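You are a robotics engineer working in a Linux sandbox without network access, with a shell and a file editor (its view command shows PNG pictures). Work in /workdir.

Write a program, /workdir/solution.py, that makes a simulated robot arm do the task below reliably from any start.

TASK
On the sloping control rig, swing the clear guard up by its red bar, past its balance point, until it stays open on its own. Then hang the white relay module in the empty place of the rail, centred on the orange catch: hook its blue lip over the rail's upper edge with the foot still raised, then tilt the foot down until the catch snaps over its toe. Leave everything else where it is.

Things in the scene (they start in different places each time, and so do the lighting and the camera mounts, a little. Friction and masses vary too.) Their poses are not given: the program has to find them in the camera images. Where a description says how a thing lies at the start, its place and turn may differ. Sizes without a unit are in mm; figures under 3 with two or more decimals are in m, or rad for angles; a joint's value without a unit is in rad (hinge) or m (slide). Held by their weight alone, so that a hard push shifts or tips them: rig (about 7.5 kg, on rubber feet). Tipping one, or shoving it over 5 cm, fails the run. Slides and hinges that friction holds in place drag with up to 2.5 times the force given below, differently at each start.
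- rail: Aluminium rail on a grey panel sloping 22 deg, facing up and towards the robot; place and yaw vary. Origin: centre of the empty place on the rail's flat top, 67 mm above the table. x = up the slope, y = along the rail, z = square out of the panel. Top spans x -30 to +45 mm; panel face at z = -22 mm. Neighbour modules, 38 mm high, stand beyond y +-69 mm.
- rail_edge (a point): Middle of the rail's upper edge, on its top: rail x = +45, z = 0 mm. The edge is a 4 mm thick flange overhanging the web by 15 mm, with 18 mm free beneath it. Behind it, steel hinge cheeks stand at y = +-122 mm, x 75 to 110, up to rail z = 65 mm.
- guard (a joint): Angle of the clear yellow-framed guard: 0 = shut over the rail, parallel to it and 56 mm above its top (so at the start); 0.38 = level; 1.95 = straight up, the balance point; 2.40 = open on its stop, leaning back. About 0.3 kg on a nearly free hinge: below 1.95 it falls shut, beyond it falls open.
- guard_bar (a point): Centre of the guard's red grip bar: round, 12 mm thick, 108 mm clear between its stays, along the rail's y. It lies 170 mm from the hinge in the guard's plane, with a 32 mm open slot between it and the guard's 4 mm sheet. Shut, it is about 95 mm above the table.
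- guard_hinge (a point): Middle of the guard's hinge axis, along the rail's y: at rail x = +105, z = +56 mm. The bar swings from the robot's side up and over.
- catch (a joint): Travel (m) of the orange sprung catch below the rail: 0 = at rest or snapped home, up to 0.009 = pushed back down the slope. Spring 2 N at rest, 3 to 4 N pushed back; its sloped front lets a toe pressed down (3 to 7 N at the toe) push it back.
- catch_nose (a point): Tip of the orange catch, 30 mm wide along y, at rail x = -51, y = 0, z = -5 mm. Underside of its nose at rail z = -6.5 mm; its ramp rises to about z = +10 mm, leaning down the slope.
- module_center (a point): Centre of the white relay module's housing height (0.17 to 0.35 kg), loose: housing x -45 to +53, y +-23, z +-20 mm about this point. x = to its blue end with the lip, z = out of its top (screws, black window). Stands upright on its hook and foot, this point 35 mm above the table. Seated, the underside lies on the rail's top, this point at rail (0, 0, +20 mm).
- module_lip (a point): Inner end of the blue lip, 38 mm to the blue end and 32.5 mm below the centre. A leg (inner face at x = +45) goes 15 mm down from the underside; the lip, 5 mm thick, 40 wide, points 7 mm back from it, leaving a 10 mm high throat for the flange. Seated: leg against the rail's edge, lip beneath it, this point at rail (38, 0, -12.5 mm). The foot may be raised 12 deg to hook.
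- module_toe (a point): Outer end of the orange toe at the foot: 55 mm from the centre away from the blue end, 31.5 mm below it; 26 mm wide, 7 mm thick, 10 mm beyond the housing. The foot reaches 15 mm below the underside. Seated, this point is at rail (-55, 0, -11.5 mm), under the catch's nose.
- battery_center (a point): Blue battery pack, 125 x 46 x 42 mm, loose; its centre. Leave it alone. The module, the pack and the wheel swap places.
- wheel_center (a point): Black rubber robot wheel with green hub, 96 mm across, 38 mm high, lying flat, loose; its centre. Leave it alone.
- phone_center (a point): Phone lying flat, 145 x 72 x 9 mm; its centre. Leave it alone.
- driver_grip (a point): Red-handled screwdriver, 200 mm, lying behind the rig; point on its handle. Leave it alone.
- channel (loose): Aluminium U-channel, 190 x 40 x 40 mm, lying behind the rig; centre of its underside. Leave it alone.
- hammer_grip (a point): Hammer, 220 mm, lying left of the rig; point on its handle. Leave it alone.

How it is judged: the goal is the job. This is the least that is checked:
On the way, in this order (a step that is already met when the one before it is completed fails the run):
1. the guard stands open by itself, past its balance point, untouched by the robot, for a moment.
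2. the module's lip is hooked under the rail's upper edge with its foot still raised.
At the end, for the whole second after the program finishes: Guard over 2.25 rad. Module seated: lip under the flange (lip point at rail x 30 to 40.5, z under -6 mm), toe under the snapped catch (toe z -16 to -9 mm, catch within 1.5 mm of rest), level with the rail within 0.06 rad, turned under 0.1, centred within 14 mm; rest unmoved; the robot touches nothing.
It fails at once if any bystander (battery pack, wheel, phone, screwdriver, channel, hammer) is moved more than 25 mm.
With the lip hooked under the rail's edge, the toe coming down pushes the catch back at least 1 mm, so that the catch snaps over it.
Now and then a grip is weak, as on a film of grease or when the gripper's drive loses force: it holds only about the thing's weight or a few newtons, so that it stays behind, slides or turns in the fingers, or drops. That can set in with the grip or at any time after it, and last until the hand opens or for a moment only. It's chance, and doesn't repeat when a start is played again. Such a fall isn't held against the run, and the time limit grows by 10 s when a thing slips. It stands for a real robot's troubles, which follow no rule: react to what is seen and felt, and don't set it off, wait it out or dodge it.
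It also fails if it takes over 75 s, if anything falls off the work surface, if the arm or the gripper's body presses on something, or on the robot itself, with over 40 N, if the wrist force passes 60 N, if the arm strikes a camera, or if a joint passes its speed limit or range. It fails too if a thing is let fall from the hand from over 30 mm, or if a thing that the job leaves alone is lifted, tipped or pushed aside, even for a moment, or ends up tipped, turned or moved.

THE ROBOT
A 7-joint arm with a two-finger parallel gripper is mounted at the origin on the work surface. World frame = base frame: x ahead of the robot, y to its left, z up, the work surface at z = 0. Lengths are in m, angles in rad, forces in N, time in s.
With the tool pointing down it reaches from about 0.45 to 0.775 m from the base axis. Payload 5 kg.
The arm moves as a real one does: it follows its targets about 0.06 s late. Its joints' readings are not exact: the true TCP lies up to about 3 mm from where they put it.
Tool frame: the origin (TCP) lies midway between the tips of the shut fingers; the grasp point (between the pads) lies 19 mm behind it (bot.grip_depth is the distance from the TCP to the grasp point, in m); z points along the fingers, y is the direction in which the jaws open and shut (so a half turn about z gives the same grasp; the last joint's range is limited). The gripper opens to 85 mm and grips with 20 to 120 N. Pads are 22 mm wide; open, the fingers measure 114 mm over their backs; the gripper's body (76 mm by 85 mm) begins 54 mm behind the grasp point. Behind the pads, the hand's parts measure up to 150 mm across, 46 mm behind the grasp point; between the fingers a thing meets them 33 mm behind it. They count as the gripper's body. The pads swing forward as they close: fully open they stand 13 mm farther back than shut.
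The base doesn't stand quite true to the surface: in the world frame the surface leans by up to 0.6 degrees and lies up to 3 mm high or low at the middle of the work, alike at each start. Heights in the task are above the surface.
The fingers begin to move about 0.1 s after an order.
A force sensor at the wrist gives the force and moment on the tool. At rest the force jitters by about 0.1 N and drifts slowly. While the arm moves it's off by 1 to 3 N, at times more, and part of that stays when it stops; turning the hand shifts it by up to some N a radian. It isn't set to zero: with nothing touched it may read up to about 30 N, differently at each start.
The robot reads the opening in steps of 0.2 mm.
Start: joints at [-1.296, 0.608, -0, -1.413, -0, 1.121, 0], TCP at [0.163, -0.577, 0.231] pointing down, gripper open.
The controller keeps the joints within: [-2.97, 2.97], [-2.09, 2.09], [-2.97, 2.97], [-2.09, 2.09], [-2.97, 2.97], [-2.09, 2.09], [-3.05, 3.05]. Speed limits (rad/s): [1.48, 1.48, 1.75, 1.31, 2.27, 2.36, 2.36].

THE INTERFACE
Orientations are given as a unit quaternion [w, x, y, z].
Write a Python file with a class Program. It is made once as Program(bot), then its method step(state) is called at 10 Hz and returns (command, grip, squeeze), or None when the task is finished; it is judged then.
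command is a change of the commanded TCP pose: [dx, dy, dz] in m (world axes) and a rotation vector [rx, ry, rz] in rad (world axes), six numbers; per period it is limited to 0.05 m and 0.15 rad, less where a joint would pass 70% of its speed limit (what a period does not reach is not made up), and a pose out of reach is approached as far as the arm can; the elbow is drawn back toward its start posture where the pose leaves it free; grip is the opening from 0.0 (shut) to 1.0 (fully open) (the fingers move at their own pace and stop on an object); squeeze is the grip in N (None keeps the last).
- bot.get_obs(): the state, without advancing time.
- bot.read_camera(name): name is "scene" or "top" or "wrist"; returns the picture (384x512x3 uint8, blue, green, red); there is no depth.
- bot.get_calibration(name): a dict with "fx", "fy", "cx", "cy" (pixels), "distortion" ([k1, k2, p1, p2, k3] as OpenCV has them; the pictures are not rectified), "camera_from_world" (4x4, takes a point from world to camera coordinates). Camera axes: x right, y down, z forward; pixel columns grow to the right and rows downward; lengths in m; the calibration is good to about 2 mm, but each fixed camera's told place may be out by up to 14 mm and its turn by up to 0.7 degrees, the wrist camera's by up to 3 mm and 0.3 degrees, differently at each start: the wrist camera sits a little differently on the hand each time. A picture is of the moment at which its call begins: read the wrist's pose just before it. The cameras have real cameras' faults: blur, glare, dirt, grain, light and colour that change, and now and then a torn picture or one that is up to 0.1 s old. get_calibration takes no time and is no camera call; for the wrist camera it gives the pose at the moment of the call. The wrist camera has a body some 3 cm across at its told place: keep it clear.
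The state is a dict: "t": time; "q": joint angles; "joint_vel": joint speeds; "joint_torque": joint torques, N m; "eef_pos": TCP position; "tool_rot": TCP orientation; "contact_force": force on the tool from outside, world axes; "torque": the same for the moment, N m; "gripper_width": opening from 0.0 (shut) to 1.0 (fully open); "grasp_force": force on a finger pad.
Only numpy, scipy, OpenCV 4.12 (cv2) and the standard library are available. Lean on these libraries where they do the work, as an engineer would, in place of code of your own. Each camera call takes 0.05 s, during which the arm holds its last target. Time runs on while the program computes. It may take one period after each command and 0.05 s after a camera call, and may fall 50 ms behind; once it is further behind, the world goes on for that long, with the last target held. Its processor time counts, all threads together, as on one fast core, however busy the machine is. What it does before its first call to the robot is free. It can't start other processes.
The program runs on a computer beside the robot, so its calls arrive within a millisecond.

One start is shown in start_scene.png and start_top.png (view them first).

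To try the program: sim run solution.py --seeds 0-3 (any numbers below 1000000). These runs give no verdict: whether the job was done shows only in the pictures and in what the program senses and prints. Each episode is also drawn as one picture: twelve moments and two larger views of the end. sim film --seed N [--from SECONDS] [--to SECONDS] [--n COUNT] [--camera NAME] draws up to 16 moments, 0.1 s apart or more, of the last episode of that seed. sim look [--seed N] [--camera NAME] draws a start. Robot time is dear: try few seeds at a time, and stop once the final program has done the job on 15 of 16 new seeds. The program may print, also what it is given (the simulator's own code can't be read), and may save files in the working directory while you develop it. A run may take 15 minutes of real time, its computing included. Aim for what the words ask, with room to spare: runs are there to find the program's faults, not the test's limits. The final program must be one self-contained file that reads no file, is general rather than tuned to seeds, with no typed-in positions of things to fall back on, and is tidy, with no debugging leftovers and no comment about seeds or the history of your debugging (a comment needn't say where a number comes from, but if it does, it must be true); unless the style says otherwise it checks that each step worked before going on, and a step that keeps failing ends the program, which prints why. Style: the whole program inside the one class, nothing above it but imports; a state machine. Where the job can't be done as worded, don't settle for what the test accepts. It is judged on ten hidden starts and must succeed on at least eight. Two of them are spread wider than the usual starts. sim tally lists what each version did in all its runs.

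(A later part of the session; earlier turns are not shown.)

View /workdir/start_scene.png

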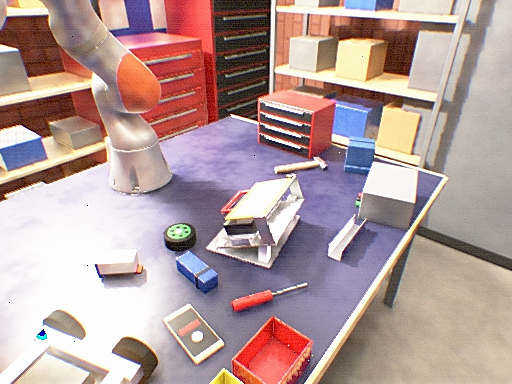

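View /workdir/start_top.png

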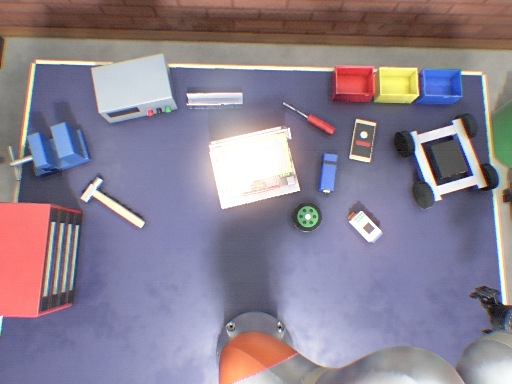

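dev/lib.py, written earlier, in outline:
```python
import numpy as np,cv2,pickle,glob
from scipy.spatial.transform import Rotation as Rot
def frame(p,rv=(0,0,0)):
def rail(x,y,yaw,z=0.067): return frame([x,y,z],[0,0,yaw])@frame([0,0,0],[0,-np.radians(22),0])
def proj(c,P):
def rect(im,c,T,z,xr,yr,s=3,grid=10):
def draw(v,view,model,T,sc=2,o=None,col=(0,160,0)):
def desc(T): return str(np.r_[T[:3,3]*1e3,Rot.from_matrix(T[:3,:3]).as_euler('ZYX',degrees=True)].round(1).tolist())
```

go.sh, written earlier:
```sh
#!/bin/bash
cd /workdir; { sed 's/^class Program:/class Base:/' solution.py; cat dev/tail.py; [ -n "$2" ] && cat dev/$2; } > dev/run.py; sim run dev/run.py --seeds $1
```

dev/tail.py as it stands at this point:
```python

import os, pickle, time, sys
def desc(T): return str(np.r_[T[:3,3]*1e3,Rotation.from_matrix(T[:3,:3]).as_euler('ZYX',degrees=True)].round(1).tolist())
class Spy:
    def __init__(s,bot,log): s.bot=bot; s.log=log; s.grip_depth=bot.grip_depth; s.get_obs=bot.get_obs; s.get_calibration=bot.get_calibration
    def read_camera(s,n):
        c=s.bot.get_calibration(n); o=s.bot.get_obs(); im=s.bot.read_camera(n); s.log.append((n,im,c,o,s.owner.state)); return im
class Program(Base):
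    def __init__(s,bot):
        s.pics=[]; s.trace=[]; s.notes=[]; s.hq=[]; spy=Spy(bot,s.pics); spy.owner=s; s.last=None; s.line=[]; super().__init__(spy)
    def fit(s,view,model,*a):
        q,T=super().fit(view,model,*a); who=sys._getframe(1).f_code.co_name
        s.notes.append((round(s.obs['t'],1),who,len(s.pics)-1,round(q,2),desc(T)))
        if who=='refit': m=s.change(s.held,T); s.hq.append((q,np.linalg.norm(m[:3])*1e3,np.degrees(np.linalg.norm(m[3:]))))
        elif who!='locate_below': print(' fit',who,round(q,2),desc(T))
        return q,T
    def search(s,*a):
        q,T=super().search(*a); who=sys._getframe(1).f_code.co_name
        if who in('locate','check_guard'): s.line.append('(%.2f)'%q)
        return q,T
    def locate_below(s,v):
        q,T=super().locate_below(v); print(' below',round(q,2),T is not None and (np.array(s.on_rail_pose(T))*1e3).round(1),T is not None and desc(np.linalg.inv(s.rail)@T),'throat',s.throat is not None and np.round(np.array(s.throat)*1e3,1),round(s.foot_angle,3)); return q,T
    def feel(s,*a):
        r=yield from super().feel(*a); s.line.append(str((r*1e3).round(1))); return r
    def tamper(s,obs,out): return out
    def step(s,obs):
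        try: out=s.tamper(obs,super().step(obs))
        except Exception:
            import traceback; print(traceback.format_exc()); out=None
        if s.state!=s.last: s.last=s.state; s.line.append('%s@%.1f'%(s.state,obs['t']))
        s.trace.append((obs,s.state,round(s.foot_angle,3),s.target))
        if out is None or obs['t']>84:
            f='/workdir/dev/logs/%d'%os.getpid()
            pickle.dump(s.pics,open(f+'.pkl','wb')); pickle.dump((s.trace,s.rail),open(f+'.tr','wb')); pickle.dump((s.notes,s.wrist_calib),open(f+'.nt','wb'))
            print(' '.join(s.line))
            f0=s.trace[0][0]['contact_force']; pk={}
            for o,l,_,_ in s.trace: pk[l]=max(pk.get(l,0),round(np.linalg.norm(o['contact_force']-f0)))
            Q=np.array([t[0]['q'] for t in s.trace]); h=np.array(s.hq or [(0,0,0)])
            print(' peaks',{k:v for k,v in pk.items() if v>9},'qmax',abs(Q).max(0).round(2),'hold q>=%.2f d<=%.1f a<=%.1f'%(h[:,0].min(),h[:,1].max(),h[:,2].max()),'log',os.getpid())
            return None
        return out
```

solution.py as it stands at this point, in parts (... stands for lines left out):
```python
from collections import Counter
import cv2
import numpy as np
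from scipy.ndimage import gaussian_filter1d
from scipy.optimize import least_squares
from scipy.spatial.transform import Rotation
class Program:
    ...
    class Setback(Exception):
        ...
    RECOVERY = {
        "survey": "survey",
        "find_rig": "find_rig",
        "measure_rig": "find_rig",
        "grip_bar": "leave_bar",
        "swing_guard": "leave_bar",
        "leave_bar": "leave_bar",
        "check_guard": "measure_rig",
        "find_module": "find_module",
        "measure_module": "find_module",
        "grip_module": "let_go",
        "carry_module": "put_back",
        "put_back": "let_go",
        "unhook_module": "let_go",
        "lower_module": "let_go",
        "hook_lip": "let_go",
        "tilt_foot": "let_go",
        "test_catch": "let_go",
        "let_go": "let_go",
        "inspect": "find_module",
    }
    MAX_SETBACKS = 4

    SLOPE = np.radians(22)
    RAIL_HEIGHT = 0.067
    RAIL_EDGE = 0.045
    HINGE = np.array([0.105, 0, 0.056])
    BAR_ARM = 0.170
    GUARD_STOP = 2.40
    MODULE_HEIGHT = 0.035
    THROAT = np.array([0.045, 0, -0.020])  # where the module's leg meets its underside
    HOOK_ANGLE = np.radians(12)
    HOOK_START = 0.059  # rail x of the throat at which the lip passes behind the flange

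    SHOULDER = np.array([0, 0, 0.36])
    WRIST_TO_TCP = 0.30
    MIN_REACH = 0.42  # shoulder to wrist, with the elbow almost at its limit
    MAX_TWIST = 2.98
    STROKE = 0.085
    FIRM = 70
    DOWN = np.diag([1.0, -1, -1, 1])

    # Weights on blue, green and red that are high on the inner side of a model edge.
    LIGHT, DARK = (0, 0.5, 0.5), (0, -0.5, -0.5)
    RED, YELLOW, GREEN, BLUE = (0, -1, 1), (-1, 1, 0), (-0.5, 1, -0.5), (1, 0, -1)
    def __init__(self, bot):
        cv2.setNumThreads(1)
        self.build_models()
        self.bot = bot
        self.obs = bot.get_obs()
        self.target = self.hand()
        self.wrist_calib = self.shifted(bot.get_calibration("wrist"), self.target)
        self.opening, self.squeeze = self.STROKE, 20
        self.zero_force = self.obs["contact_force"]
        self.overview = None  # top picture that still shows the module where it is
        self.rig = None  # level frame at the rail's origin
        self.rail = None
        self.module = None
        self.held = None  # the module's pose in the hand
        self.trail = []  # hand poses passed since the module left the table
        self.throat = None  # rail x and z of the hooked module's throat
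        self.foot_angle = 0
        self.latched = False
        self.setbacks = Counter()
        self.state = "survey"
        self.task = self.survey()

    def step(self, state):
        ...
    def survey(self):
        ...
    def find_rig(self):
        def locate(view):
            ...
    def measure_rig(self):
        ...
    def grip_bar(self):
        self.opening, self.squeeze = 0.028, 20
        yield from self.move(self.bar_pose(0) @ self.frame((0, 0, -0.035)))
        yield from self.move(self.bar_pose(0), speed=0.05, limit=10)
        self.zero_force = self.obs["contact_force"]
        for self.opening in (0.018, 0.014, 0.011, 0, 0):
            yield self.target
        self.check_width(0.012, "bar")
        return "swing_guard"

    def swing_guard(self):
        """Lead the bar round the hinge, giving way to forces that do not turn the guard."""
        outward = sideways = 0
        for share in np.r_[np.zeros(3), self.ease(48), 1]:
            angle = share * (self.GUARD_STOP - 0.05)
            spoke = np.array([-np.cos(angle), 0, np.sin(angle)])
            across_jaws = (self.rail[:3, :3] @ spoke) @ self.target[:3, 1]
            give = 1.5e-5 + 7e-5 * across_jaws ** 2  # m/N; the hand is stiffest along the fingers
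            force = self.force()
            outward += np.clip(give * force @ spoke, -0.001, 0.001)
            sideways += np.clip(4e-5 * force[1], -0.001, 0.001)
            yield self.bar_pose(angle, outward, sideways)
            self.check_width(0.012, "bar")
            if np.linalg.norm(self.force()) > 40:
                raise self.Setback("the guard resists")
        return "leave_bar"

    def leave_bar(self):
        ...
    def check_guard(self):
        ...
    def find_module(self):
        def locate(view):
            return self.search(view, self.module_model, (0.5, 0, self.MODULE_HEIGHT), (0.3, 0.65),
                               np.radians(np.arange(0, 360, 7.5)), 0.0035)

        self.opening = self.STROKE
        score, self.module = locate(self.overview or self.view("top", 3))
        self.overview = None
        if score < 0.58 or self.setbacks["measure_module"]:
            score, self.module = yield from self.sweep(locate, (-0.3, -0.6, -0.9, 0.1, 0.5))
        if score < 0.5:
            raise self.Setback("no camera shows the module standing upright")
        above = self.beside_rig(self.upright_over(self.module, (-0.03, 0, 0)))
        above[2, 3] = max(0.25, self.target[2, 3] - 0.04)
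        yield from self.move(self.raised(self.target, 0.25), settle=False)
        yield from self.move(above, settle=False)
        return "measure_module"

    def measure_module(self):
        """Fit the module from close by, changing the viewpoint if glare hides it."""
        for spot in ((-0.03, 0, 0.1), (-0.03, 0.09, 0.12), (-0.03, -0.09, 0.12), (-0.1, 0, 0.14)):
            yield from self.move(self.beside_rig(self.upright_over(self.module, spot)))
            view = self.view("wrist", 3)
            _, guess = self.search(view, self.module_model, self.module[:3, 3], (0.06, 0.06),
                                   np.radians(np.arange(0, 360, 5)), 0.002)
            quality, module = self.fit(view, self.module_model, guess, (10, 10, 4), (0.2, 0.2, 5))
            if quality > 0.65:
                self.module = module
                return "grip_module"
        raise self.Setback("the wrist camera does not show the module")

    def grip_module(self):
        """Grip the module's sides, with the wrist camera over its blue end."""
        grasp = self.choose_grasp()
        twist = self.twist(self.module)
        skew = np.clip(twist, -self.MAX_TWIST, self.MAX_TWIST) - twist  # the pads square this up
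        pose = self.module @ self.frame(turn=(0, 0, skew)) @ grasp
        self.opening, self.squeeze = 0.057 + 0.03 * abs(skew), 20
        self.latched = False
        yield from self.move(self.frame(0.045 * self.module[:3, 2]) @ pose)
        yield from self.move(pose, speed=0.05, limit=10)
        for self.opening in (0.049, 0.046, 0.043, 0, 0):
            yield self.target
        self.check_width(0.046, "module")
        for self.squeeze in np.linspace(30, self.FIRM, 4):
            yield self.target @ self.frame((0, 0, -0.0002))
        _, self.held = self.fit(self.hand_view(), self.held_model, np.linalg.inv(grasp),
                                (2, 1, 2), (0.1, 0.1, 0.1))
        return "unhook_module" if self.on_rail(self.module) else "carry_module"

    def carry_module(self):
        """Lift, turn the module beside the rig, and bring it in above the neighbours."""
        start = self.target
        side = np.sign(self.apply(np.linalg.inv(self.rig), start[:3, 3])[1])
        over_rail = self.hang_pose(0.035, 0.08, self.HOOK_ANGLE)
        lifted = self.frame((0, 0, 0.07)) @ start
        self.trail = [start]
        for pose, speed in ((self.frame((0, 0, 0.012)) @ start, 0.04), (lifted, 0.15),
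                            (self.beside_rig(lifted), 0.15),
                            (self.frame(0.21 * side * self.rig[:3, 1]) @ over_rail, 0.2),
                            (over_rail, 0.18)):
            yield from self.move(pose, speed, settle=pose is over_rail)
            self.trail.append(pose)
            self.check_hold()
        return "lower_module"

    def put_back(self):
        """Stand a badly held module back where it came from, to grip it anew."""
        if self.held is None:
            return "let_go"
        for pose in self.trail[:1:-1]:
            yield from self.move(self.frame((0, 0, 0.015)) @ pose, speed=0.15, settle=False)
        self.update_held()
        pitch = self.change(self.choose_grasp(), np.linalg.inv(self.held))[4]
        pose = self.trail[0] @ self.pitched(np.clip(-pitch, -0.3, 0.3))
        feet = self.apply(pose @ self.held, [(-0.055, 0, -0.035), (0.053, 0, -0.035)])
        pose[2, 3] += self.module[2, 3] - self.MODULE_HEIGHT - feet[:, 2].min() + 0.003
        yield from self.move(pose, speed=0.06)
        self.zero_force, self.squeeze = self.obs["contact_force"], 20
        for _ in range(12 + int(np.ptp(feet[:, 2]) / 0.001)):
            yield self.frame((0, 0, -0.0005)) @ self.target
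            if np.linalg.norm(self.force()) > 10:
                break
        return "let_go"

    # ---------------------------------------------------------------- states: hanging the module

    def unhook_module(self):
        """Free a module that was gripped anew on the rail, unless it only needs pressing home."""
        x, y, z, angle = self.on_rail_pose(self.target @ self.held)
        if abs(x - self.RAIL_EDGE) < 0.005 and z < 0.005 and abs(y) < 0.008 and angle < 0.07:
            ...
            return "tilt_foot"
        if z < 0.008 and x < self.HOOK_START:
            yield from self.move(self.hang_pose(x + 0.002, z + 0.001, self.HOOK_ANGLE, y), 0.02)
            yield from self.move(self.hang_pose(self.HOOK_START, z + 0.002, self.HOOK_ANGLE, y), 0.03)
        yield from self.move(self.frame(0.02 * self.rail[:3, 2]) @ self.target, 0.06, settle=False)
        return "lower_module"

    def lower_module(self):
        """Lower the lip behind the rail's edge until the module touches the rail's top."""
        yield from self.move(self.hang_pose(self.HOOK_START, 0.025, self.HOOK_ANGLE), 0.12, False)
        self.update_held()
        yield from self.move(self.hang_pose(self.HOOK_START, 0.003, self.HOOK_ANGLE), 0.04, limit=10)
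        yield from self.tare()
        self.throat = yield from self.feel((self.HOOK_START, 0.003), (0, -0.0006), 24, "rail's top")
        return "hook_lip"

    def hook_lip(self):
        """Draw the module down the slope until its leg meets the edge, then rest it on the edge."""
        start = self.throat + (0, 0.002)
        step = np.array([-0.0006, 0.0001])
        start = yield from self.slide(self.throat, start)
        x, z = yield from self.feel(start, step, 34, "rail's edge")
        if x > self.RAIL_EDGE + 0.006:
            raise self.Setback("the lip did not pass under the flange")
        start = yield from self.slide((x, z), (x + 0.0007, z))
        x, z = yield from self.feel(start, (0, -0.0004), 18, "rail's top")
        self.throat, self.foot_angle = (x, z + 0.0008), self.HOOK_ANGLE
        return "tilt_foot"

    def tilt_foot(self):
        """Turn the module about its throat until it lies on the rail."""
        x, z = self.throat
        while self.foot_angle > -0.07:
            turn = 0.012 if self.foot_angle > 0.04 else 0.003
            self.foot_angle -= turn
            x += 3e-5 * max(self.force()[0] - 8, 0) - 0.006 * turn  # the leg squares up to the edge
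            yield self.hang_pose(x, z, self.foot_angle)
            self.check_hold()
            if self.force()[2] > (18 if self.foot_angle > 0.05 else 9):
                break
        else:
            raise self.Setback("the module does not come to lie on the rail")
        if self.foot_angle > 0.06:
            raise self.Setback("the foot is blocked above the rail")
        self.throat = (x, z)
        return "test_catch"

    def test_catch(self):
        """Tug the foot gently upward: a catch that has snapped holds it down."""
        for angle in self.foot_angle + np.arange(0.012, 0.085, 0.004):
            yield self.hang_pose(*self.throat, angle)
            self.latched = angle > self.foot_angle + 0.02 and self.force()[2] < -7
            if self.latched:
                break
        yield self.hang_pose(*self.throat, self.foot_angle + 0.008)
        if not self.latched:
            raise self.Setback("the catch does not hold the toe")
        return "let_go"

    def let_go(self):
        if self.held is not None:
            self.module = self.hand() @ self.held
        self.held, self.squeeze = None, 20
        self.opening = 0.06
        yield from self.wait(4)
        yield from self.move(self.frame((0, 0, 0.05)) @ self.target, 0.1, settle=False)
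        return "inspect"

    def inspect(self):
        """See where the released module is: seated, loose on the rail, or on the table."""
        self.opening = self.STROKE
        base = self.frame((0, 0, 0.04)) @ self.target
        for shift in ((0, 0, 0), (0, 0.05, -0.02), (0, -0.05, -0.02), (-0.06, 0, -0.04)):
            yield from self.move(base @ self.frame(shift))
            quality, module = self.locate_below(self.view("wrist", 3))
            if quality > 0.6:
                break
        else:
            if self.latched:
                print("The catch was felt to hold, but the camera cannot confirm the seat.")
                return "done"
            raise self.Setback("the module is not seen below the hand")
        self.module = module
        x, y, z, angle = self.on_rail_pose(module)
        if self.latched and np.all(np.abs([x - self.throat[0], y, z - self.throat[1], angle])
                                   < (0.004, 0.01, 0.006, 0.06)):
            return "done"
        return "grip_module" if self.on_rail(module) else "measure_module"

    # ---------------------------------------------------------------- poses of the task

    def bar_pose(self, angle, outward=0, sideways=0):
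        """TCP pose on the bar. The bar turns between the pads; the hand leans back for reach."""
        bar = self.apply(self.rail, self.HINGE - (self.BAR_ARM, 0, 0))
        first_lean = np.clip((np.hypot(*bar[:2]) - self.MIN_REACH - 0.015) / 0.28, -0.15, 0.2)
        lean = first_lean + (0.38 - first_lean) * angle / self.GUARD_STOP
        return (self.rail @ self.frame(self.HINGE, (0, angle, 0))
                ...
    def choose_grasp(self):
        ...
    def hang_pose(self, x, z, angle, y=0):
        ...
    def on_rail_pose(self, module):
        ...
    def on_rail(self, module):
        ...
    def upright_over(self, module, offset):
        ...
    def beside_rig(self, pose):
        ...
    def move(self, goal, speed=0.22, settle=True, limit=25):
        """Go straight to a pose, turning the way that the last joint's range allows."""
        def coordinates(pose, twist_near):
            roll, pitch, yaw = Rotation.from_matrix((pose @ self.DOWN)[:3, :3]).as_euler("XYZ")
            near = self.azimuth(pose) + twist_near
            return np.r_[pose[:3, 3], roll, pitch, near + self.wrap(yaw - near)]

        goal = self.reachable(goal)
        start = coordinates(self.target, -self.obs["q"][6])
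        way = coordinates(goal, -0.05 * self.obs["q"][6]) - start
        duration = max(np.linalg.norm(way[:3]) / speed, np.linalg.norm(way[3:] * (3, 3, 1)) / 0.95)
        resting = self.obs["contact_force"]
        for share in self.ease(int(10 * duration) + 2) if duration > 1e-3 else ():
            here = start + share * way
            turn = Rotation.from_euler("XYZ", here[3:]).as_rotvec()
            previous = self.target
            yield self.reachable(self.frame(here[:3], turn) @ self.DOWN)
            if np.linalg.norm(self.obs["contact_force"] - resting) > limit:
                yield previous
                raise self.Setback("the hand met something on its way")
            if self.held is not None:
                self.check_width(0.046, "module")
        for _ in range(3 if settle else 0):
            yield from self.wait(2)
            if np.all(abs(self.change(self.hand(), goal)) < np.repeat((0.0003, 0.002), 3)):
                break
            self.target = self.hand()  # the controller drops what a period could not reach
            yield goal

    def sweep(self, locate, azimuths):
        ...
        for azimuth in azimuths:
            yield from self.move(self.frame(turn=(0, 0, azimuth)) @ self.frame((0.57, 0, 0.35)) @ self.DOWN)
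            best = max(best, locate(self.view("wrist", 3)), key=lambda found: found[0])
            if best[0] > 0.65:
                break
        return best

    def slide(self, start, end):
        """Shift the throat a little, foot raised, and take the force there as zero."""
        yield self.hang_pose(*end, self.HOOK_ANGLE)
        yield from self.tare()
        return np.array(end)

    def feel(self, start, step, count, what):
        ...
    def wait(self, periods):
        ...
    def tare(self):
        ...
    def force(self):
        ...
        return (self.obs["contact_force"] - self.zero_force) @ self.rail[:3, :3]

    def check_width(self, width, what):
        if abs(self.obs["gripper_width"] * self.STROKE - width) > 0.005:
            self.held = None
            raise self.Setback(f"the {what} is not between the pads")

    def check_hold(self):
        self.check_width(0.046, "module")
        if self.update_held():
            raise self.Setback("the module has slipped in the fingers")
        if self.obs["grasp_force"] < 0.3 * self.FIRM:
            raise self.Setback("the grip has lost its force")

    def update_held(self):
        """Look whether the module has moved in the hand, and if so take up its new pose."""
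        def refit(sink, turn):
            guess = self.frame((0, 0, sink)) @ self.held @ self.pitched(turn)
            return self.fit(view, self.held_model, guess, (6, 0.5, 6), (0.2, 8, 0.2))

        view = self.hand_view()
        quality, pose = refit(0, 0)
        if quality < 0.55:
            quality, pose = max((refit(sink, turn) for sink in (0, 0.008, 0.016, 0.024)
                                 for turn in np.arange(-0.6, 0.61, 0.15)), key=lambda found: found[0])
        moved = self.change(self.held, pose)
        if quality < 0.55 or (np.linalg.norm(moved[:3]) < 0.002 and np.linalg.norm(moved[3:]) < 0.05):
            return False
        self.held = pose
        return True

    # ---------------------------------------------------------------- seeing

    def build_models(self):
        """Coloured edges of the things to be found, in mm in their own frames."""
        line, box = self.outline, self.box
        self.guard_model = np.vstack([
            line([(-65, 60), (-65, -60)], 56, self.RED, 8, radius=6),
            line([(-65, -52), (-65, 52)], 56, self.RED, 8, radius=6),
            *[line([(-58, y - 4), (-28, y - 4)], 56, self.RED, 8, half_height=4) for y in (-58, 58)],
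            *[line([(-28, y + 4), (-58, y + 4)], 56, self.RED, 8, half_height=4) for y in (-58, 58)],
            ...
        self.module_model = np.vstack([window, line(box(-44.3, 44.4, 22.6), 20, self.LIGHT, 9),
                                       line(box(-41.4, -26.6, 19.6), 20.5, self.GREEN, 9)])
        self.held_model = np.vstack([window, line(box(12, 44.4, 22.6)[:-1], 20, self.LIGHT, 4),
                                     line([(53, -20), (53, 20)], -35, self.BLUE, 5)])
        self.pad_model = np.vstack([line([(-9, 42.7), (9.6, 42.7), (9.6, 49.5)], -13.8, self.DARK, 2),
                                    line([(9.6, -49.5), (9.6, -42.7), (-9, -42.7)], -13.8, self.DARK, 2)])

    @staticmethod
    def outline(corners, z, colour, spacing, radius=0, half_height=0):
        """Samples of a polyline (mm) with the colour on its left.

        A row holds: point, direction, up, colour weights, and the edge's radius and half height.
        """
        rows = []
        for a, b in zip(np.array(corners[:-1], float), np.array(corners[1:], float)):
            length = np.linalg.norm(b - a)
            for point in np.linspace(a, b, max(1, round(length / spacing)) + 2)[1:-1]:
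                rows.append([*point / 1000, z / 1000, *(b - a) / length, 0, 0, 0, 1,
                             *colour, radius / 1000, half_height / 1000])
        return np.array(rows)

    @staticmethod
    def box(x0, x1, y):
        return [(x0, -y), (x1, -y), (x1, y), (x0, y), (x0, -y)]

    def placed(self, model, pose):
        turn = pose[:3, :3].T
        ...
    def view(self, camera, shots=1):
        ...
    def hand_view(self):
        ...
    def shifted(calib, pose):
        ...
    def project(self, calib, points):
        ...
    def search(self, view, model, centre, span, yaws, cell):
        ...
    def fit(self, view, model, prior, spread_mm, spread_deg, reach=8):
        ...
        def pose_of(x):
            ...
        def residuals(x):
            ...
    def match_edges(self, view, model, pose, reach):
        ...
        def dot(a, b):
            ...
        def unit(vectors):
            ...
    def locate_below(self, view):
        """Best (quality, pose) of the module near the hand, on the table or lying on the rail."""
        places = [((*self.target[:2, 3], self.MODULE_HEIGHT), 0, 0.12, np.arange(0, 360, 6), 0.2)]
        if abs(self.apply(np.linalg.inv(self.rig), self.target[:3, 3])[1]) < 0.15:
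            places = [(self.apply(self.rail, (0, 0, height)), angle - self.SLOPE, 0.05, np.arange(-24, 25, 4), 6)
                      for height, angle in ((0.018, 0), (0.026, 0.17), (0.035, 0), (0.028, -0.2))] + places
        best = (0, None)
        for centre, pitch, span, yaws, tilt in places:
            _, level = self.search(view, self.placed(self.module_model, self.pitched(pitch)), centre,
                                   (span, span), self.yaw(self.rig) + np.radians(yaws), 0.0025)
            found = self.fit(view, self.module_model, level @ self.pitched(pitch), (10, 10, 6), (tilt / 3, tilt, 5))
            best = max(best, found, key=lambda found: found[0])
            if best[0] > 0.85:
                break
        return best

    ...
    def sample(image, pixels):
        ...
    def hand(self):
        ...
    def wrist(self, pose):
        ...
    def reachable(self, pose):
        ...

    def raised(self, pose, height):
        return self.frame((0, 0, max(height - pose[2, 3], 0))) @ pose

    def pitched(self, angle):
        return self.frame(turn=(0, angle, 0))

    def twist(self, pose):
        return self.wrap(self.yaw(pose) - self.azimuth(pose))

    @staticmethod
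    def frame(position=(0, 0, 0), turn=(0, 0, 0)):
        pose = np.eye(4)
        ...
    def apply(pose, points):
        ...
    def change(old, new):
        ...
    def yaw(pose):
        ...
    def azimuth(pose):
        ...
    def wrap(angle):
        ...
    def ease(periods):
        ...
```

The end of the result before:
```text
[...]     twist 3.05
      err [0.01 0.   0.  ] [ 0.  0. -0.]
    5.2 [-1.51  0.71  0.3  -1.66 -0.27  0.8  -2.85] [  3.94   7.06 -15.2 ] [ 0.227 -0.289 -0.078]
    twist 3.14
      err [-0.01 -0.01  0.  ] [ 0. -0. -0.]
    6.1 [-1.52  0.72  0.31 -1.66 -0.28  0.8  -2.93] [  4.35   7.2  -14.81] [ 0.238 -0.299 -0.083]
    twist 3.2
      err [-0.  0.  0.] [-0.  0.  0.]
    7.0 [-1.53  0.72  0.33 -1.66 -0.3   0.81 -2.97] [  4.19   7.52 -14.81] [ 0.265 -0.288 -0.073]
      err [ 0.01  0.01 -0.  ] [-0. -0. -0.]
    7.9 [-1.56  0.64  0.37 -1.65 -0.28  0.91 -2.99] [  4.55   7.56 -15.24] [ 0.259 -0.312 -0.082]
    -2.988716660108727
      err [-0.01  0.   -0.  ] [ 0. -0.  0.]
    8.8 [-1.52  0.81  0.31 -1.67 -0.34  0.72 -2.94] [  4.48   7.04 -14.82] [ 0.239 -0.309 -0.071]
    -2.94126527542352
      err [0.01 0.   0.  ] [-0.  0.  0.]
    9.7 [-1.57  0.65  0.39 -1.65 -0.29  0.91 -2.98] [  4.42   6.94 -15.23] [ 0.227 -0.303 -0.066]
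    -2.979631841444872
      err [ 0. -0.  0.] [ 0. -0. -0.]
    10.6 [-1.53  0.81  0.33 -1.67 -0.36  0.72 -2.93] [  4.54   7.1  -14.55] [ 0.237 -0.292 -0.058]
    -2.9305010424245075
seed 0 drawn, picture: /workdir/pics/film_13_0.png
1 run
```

```bash
cd /workdir; python3 - <<'E'
s=open('solution.py').read()
def rep(a,b):
    global s
    assert s.count(a)==1,(s.count(a),a); s=s.replace(a,b)
def method(name,new):
    global s
    i=s.index("    def %s("%name); j=min(k for k in (s.find("\n    def ",i),s.find("\n    # ---",i),s.find("\n    @static",i)) if k>0)
    s=s[:i]+new.strip("\n")+"\n"+s[j:]
rep("    MAX_TWIST = 2.98\n","")
rep("-0.05 * self.obs[\"q\"][6]","-0.04 * self.obs[\"q\"][6]")
rep("""        self.trail = []""","""        self.gripped = None  # the same, just after gripping
        self.held_quality = 1
        self.trail = []""")
rep("""        self.latched = False
        self.setbacks""","""        self.tugs_held = 0  # times in a row that the catch was felt to hold the toe
        self.setbacks""")
rep("""        self.trail = []  # hand poses passed since the module left the table""","""        self.trail = []  # hand poses passed since the module was gripped""")
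method("grip_module",'''
    def grip_module(self):
        """Grip the module's sides, with the wrist camera over its blue end."""
        grasp = self.choose_grasp()
        self.opening, self.squeeze = 0.057, 20
        yield from self.move(self.module @ self.frame((0, 0, 0.045)) @ grasp)
        yield from self.move(self.module @ grasp, speed=0.05, limit=10)
        yield from self.close_on(self.MODULE_WIDTH, "module")
        for squeeze in np.linspace(35, self.FIRM, 4):
            self.squeeze = squeeze
            yield self.target @ self.frame((0, 0, -0.0002))  # the pads creep forward as they squeeze
        if self.obs["grasp_force"] < 0.4 * self.FIRM:
            raise self.Setback("the grip does not build up its force")
        _, self.held = self.fit(self.hand_view(), self.held_model, np.linalg.inv(grasp),
                                (1, 1, 0.3), (0.1, 0.1, 0.1))
        self.gripped, self.held_quality = self.held, 1
        return "unhook_module" if self.on_rail(self.module) else "carry_module"
''')
method("carry_module",'''
    def carry_module(self):
        """Lift, turn the module beside the rig, and bring it in above the neighbours."""
        start = self.target
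        side = np.sign(self.apply(np.linalg.inv(self.rig), start[:3, 3])[1])
        over_rail = self.hang_pose(0.035, 0.08, self.HOOK_ANGLE)
        lifted = self.frame((0, 0, 0.07)) @ start
        self.trail = [start]
        for pose, speed in ((self.frame((0, 0, 0.012)) @ start, 0.04), (lifted, 0.15),
                            (self.beside_rig(lifted), 0.15),
                            (self.frame(0.21 * side * self.rig[:3, 1]) @ over_rail, 0.2)):
            yield from self.move(pose, speed, settle=False)
            self.trail.append(pose)
            self.check_hold()
        yield from self.move(over_rail, 0.2, settle=False)
        self.trail.append(over_rail)
        self.track_hold()
        yield from self.move(self.hang_pose(self.HOOK_START, 0.025, self.HOOK_ANGLE), 0.12)
        self.track_hold()
        return "lower_module"
''')
method("put_back",'''
    def put_back(self):
        """Stand a badly held module back where it came from, to grip it anew."""
        if self.held is None:
            return "let_go"
        for pose in self.trail[:1:-1]:
            yield from self.move(self.frame((0, 0, 0.02)) @ pose, speed=0.2, settle=False)
        self.update_held()
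        turned = self.change(np.linalg.inv(self.gripped), np.linalg.inv(self.held))[4]
        pose = self.trail[0] @ self.pitched(np.clip(-turned, -0.3, 0.3))
        feet = self.apply(pose @ self.held, [(-0.055, 0, -0.035), (0.053, 0, -0.035)])
        pose[2, 3] += self.module[2, 3] - self.MODULE_HEIGHT - feet[:, 2].min() + 0.003
        yield from self.move(pose, speed=0.07)
        self.zero_force, self.squeeze = self.obs["contact_force"], 20
        for _ in range(10 + int(np.ptp(feet[:, 2]) / 0.001)):
            yield self.frame((0, 0, -0.0005)) @ self.target
            if np.linalg.norm(self.force()) > 10:
                break
        return "let_go"
''')
method("lower_module",'''
    def lower_module(self):
        """Lower the lip behind the rail's edge until the module touches the rail's top."""
        start = (self.HOOK_START, 0.003)
        yield from self.move(self.hang_pose(self.HOOK_START, 0.025, self.HOOK_ANGLE), 0.1, settle=False)
        yield from self.move(self.hang_pose(*start, self.HOOK_ANGLE), 0.04, settle=False, limit=10)
        self.throat = yield from self.feel(start, (0, -0.0006), (self.HOOK_START, -0.002), "rail's top")
        return "hook_lip"
''')
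method("hook_lip",'''
    def hook_lip(self):
        """Draw the module down the slope until its leg meets the edge, then rest it on the edge."""
        x, z = self.throat
        x, z = yield from self.feel((x, z + 0.002), (-0.0006, 0.0001), (self.RAIL_EDGE, z), "rail's edge")
        if x > self.RAIL_EDGE + 0.006:
            raise self.Setback("the lip did not pass under the flange")
        x, z = yield from self.feel((x + 0.0007, z), (0, -0.0004), (x, z - 0.002), "rail's top")
        self.throat, self.foot_angle = (x, z + 0.0008), self.HOOK_ANGLE
        return "tilt_foot"
''')
method("test_catch",'''
    def test_catch(self):
        """Tug the foot gently upward: a catch that has snapped holds it down."""
        for rise in np.arange(0.012, 0.085, 0.004):
            yield self.hang_pose(*self.throat, self.foot_angle + rise)
            holds = rise > 0.018 and self.force()[2] < -7
            if holds:
                break
        yield self.hang_pose(*self.throat, self.foot_angle + 0.008)
        self.tugs_held = self.tugs_held + 1 if holds else 0
        if not holds:
            raise self.Setback("the catch is not felt to hold the toe")
        return "let_go"
''')
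method("let_go",'''
    def let_go(self):
        self.held, self.opening, self.squeeze = None, 0.06, 20
        yield from self.wait(4)
        yield from self.move(self.frame((0, 0, 0.09)) @ self.target, 0.12, settle=False)
        return "inspect"
''')
method("inspect",'''
    def inspect(self):
        """See where the released module is: seated, loose on the rail, or on the table."""
        self.opening, self.module = self.STROKE, None
        base = self.target
        for shift in ((0, 0, 0), (0, 0.05, -0.02), (0, -0.05, -0.02), (-0.06, 0, -0.04)):
            pose = base @ self.frame(shift)
            yield from self.move(pose if self.over_rig(base) else self.beside_rig(pose))
            quality, module = self.locate_below(self.view("wrist", 3))
            if quality < 0.6:
                continue
            self.module = module
            if not self.tugs_held:
                break
            if np.allclose(self.on_rail_pose(module), (self.throat[0], 0, self.throat[1], 0),
                           atol=np.array([0.004, 0.01, 0.006, 0.05])):
                return "done"
        if self.tugs_held > (0 if self.module is None else 1):
            print("The catch was felt to hold the toe, but the camera cannot confirm the seat.")
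            return "done"
        if self.module is None:
            raise self.Setback("the module is not seen below the hand")
        return "grip_module" if self.on_rail(self.module) else "measure_module"
''')
method("upright_over",'''
    def over_rig(self, pose):
        return abs(self.apply(np.linalg.inv(self.rig), pose[:3, 3])[1]) < 0.15

    def upright_over(self, module, offset):
        """Downward TCP pose at an offset from the module, with the wrist turned as for gripping it."""
        spot = self.frame(self.apply(module, offset))
        return spot @ self.frame(turn=(0, 0, self.yaw(module) + self.azimuth(spot) - self.azimuth(module))) @ self.DOWN
''')
i=s.index("    def slide("); j=s.index("    def feel("); s=s[:i]+s[j:]
method("feel",'''
    def feel(self, start, step, expected, what):
        """Step the throat through rail (x, z), foot raised; gives the place of contact.

        A weak grip passes on too little force, so near the expected place a slip counts as contact.
        """
        place, ahead = np.array(start), np.divide(step, np.linalg.norm(step))
        yield from self.move(self.hang_pose(*place, self.HOOK_ANGLE), 0.03, settle=False, limit=35)
        yield from self.tare()
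        steps = 0
        while (place - expected) @ ahead < 0.008:
            place, steps = place + step, steps + 1
            yield self.hang_pose(*place, self.HOOK_ANGLE)
            pressed = self.force()[::2] @ ahead < -4
            slipped = (pressed or steps % 3 == 0) and self.track_hold()
            reached = np.array(self.on_rail_pose(self.hand() @ self.held))[[0, 2]]
            if pressed or (slipped and (reached - expected) @ ahead > -0.003):
                return reached
            if slipped:
                yield from self.move(self.hang_pose(*place, self.HOOK_ANGLE), 0.03, settle=False)
        raise self.Setback(f"the {what} is not felt")

    def close_on(self, width, what):
        """Shut the fingers, slowly for the last millimetres."""
        for opening in (width + 0.004, width + 0.001, width - 0.002, 0, 0):
            self.opening = opening
            yield self.target
        self.check_width(width, what)
''')
rep('''        for self.opening in (0.018, 0.014, 0.011, 0, 0):
            yield self.target
        self.check_width(0.012, "bar")
''','''        yield from self.close_on(self.BAR_WIDTH, "bar")
''')
rep('self.check_width(0.012, "bar")','self.check_width(self.BAR_WIDTH, "bar")')
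rep("    GUARD_STOP = 2.40\n","    BAR_WIDTH = 0.012\n    GUARD_STOP = 2.40\n    MODULE_WIDTH = 0.046\n")
method("check_hold",'''
    def check_hold(self):
        """Insist on a firm grip in which the module has not moved."""
        if self.track_hold():
            raise self.Setback("the module has slipped in the fingers")
        if self.obs["grasp_force"] < 0.4 * self.FIRM:
            raise self.Setback("the grip has lost its force")

    def track_hold(self):
        """Tell whether the module has slipped, and insist that the hand can make up for it."""
        self.check_width(self.MODULE_WIDTH, "module")
        slipped = self.update_held()
        moved = self.change(self.gripped, self.held)
        if np.linalg.norm(moved[:3]) > 0.012 or np.linalg.norm(moved[3:]) > 0.12:
            raise self.Setback("the module has slipped too far in the fingers")
        return slipped
''')
method("update_held",'''
    def update_held(self):
        """Look whether the module has moved in the hand, and if so take up its new pose."""
        def refit(sink, turn):
            guess = self.frame((0, 0, sink)) @ self.held @ self.pitched(turn)
            return self.fit(view, self.held_model, guess, (6, 0.5, 6), (0.2, 8, 0.2))

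        def pixels(module):
            return self.project(self.wrist_calib, self.apply(module, self.held_model[:, :3]))

        for _ in range(2):  # a movement has to show in two pictures
            view = self.hand_view()
            quality, pose = refit(0, 0)
            if quality < min(0.6, self.held_quality - 0.1):
                quality, pose = max((refit(sink, turn) for sink in (0, 0.008, 0.016, 0.024)
                                     for turn in np.linspace(-0.6, 0.6, 9)), key=lambda found: found[0])
            if quality < 0.6 or abs(pixels(pose) - pixels(self.held))[:, 1].max() < 4:
                self.held_quality = quality
                return False
        self.held, self.held_quality = pose, quality
        return True
''')
rep('self.check_width(0.046, "module")','self.check_width(self.MODULE_WIDTH, "module")')
rep("if abs(self.apply(np.linalg.inv(self.rig), self.target[:3, 3])[1]) < 0.15:","if self.over_rig(self.target):")
rep("(tilt / 3, tilt, 5)","(0.2, tilt, 5)")
i=s.index("    def twist("); j=s.index("    @staticmethod",i); s=s[:i]+s[j:]
open('solution.py','w').write(s)
E
cd dev; python3 - <<'E'
s=open('tail.py').read()
s=s.replace("    def tamper(","""    def update_held(s):
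        r=super().update_held()
        if r: print(' moved',round(s.obs['t'],1),s.state,round(s.held_quality,2),desc(s.held))
        return r
    def tamper(""")
open('tail.py','w').write(s)
E
cat > t5.py <<'E'
from lib import *
import sys; sys.path.insert(0,'..')
from solution import Program
for n in (10065,10066,10067,22145,22146,22147,22149,30847,31466):
    L=pickle.load(open(f'logs/{n}.pkl','rb'));N,c=pickle.load(open(f'logs/{n}.nt','rb'))
    p=Program.__new__(Program);p.build_models();out=[];seen=set()
    for r in N:
        if r[2] in seen: continue
        v=(np.float32(L[r[2]][1]),c)
        if r[1]=='grip_module':
            a=eval(r[4]);T=frame(np.array(a[:3])/1e3,Rot.from_euler('ZYX',a[3:],degrees=True).as_rotvec());q,H=p.fit(v,p.held_model,T,(1,1,.3),(.1,.1,.1));out.append('|')
        if r[1]=='refit':
            seen.add(r[2]);q,T=p.fit(v,p.held_model,H,(6,.5,6),(.2,8,.2));px=lambda T:p.project(c,p.apply(T,p.held_model[:,:3]))
            out.append('%.1f'%abs(px(T)-px(H))[:,1].max())
    print(n,*out)
E
python3 t5.py; ./go.sh 18,100-102
```

```text
10065 | 0.5 0.6 0.6 0.9 0.8 0.9 0.7 0.8 0.8 0.9 0.8 0.8 0.8 0.8 0.8 0.7 0.7 0.8 0.7 0.7 0.8 0.8 0.8 0.8 0.8 0.8 0.9 0.9 1.0 0.9 0.8 0.8 0.8 0.9 0.9 1.0 1.0 0.9 1.0 0.9 1.0 0.9 0.9 0.9 1.0 1.0 1.0
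10066 | 0.4 0.4 0.4 0.6 0.7 0.5 0.5 0.5 0.5 0.7 0.5 0.5 0.5 0.5 0.5 0.5 0.5 0.6 0.7 0.5 0.6 0.6 0.6 0.5 0.5 0.6 0.6 0.6 0.5 0.6 0.6 0.7 0.7 0.6 0.6 0.7 0.6 0.6 0.6 0.6 0.6 0.6 0.7 0.6 0.7 0.6
10067 | 0.4 0.4 0.4 0.5 0.4 0.4 0.4 0.4 0.4 0.3 0.4 0.4 0.3 0.4 0.4 0.3 0.4 0.4 0.4 0.4 0.4 0.4 0.4 0.4 0.4 0.3 0.4 0.4 0.4 0.4 0.4 0.4 0.4 0.4 0.4 0.4 0.4 0.4 0.4 0.4 0.3 0.4 0.3 0.3 0.4 0.3 0.4 0.4
22145 | 0.2 0.3 0.2 0.8 1.2 1.4 1.5 1.5 1.0 1.3 1.4 1.7 | 0.6 0.6 0.6 0.3
22146 | 42.4 29.5 | 0.5 0.6 0.5 0.4 0.6 0.5 0.6 0.4 0.4 0.6 0.7 0.7 0.7 0.8 0.7 0.8 0.8 1.1 0.7 0.8 0.8 0.8 0.8 0.8 0.8 0.9 0.8 1.0 1.0 0.9 1.0 1.1 1.2 1.2 1.2 1.3 1.3 1.3 1.4 1.4 1.4
22147 | 0.4 0.4 0.4 0.8 1.2 1.6 2.1 1.9 2.4 | 0.4 0.4 0.5
22149 | 0.2 0.3 0.2 0.6 0.7 0.7 0.8 0.7 0.6 0.8 0.8 0.8 0.7 0.7 0.8 0.8 0.9 0.8 0.8 0.8 0.6 0.6 0.6 0.6 0.6 0.7 0.7 0.8 0.8 0.8 0.8 0.8 0.8 0.9 0.8 0.8 0.8 0.8 0.9 0.9 0.9
30847 | 0.3 0.4 0.4 0.3 0.4 0.6 0.7 0.6 0.7 0.8 0.8 0.8 0.7 0.7 1.6 6.0 | 0.5 1.3 1.5 1.8 2.4
31466 | 0.3 0.4 0.4 0.6 0.7 0.6 0.6 0.6 0.7 0.6 0.7 0.6 0.7 0.6 0.7 0.7 0.6 0.6 0.6 0.6 0.6 0.6 0.6 0.6 0.6 0.6 0.7 0.7 0.6 0.6 0.6 0.6 0.9 0.7 0.6 0.6 0.6 0.7 0.6 0.6 0.7 0.6 0.6 0.6
seed 18: ran (43.75 s, 0.3 s of it while the program computed)
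  peaks (forces smoothed over 0.04 s; joint_speed as a share of its limit): {'wrist_N': 22.4, 'joint_speed': 0.63}
  printed:
     fit survey 0.71 [-1.4, 0.3, -2.0, 0.0, 0.0, 0.0]
     fit measure_rig 0.93 [527.8, 162.6, 61.4, -4.3, -22.0, 0.1]
     fit measure_module 1.0 [547.1, -367.5, 31.8, 142.9, -0.0, 0.0]
     fit grip_module 0.8 [0.2, 0.4, -16.4, -0.0, -0.0, -180.0]
     below 0.83 [43.8 -2.4 -3.8 20.1] [-0.8, -1.1, 17.1, -1.1, 1.2, -1.6] throat [45.8 -0.1] -0.007
    Done: the guard is open and the module is latched on the rail.
    survey@0.0 (0.41) find_rig@0.1 (0.71) measure_rig@3.8 grip_bar@6.1 swing_guard@8.8 leave_bar@14.0 (0.70) (0.92) find_module@15.3 measure_module@18.1 grip_module@19.3 carry_module@22.3 lower_module@29.8 [58.9 -3.3] hook_lip@32.0 [46.4  0.9] [47.1 -0.9] tilt_foot@36.0 test_catch@40.0 let_go@40.7 inspect@42.0 done@42.2
     peaks {'swing_guard': 21, 'hook_lip': 11, 'test_catch': 14} qmax [1.3  1.07 0.53 2.05 0.49 1.47 3.04] hold q>=0.64 d<=1.3 a<=0.4 log 12080
seed 100: ran (40.93 s, 0.17 s of it while the program computed)
  peaks (forces smoothed over 0.04 s; joint_speed as a share of its limit): {'wrist_N': 26.73, 'joint_speed': 0.69}
  printed:
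     fit survey 1.0 [-1.8, 0.2, 0.2, 0.0, 0.0, 0.0]
     fit measure_rig 0.94 [474.1, 195.5, 62.1, -5.5, -22.0, -0.2]
     fit measure_module 1.0 [509.9, -305.3, 33.0, 76.0, -0.0, -0.0]
     fit grip_module 0.8 [7.1, -0.6, -16.6, -0.1, 6.0, -180.0]
     below 0.91 [43.  -1.2 -4.6 27.7] [-1.5, -0.8, 16.6, -0.6, 1.6, 0.2] throat [45.6 -0.1] -0.01
    Done: the guard is open and the module is latched on the rail.
    survey@0.0 (0.85) measure_rig@0.1 grip_bar@4.6 swing_guard@7.2 leave_bar@12.4 (0.72) (0.96) find_module@13.6 measure_module@17.3 grip_module@18.8 carry_module@21.8 lower_module@26.9 [58.9 -3.7] hook_lip@29.2 [46.3  0.4] [46.9 -0.9] tilt_foot@33.1 test_catch@37.3 let_go@38.0 inspect@39.3 done@39.5
     peaks {'swing_guard': 24, 'hook_lip': 24, 'test_catch': 15} qmax [1.3  0.9  0.38 2.07 0.19 1.32 2.33] hold q>=0.68 d<=0.5 a<=0.2 log 12081
seed 101: ran (40.61 s, 0.16 s of it while the program computed)
  peaks (forces smoothed over 0.04 s; joint_speed as a share of its limit): {'wrist_N': 25.24, 'joint_speed': 0.66}
  printed:
     fit survey 0.83 [-1.0, 0.7, 0.0, 0.0, 0.0, 0.0]
     fit measure_rig 0.96 [565.4, 74.9, 62.8, 10.6, -22.0, -0.2]
     fit measure_module 1.0 [454.4, -268.4, 33.5, 104.1, -0.0, -0.0]
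     fit grip_module 0.8 [-0.1, -0.4, -15.5, -0.0, -0.2, -180.0]
     below 0.95 [ 46.5   0.6   2.2 -14.6] [1.2, -0.0, 21.6, 0.0, -0.8, 1.7] throat [45.   0.4] -0.004
    Done: the guard is open and the module is latched on the rail.
    survey@0.0 (0.95) measure_rig@0.1 grip_bar@4.2 swing_guard@6.9 leave_bar@12.1 (0.73) (0.93) find_module@13.4 measure_module@17.3 grip_module@18.5 carry_module@21.5 lower_module@26.9 [58.9 -3.2] hook_lip@29.1 [45.7  1.1] [46.2 -0.4] tilt_foot@33.1 test_catch@37.0 let_go@37.7 inspect@39.0 done@39.2
     peaks {'swing_guard': 22, 'hook_lip': 23, 'test_catch': 13} qmax [1.3  0.81 0.29 2.07 0.32 1.25 2.32] hold q>=0.68 d<=0.3 a<=0.2 log 12079
seed 102: ran (38.23 s, 0.23 s of it while the program computed)
  peaks (forces smoothed over 0.04 s; joint_speed as a share of its limit): {'wrist_N': 20.26, 'joint_speed': 0.41}
  printed:
     fit survey 0.46 [3.0, 0.7, 0.0, 0.0, 0.0, 0.0]
     fit measure_rig 0.98 [494.2, 79.3, 59.0, 2.0, -22.0, -0.0]
     fit measure_module 1.0 [569.6, -176.0, 28.8, -75.3, -0.0, -0.0]
     fit grip_module 0.8 [13.5, -0.2, -18.8, -0.0, 12.1, -180.0]
     below 0.89 [46.9 -0.7 -0.5  3.6] [2.0, -0.6, 19.7, -0.1, 0.2, 0.0] throat [46.1 -0.2] 0.002
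    Done: the guard is open and the module is latched on the rail.
    survey@0.0 (0.99) measure_rig@0.1 grip_bar@4.2 swing_guard@6.9 leave_bar@12.1 (0.68) (0.87) find_module@13.7 measure_module@15.2 grip_module@16.4 carry_module@19.8 lower_module@24.9 [58.9 -2.8] hook_lip@27.0 [46.8  1.2] [47.4 -1. ] tilt_foot@30.9 test_catch@34.5 let_go@35.2 inspect@36.5 done@36.7
     peaks {'swing_guard': 18, 'test_catch': 15} qmax [1.3  0.97 0.32 2.09 0.19 1.29 1.89] hold q>=0.80 d<=0.8 a<=0.6 log 12082
seed 18 drawn, picture: /workdir/pics/film_17_18.png
seed 100 drawn, picture: /workdir/pics/film_17_100.png
seed 101 drawn, picture: /workdir/pics/film_17_101.png
seed 102 drawn, picture: /workdir/pics/film_17_102.png
4 run
```

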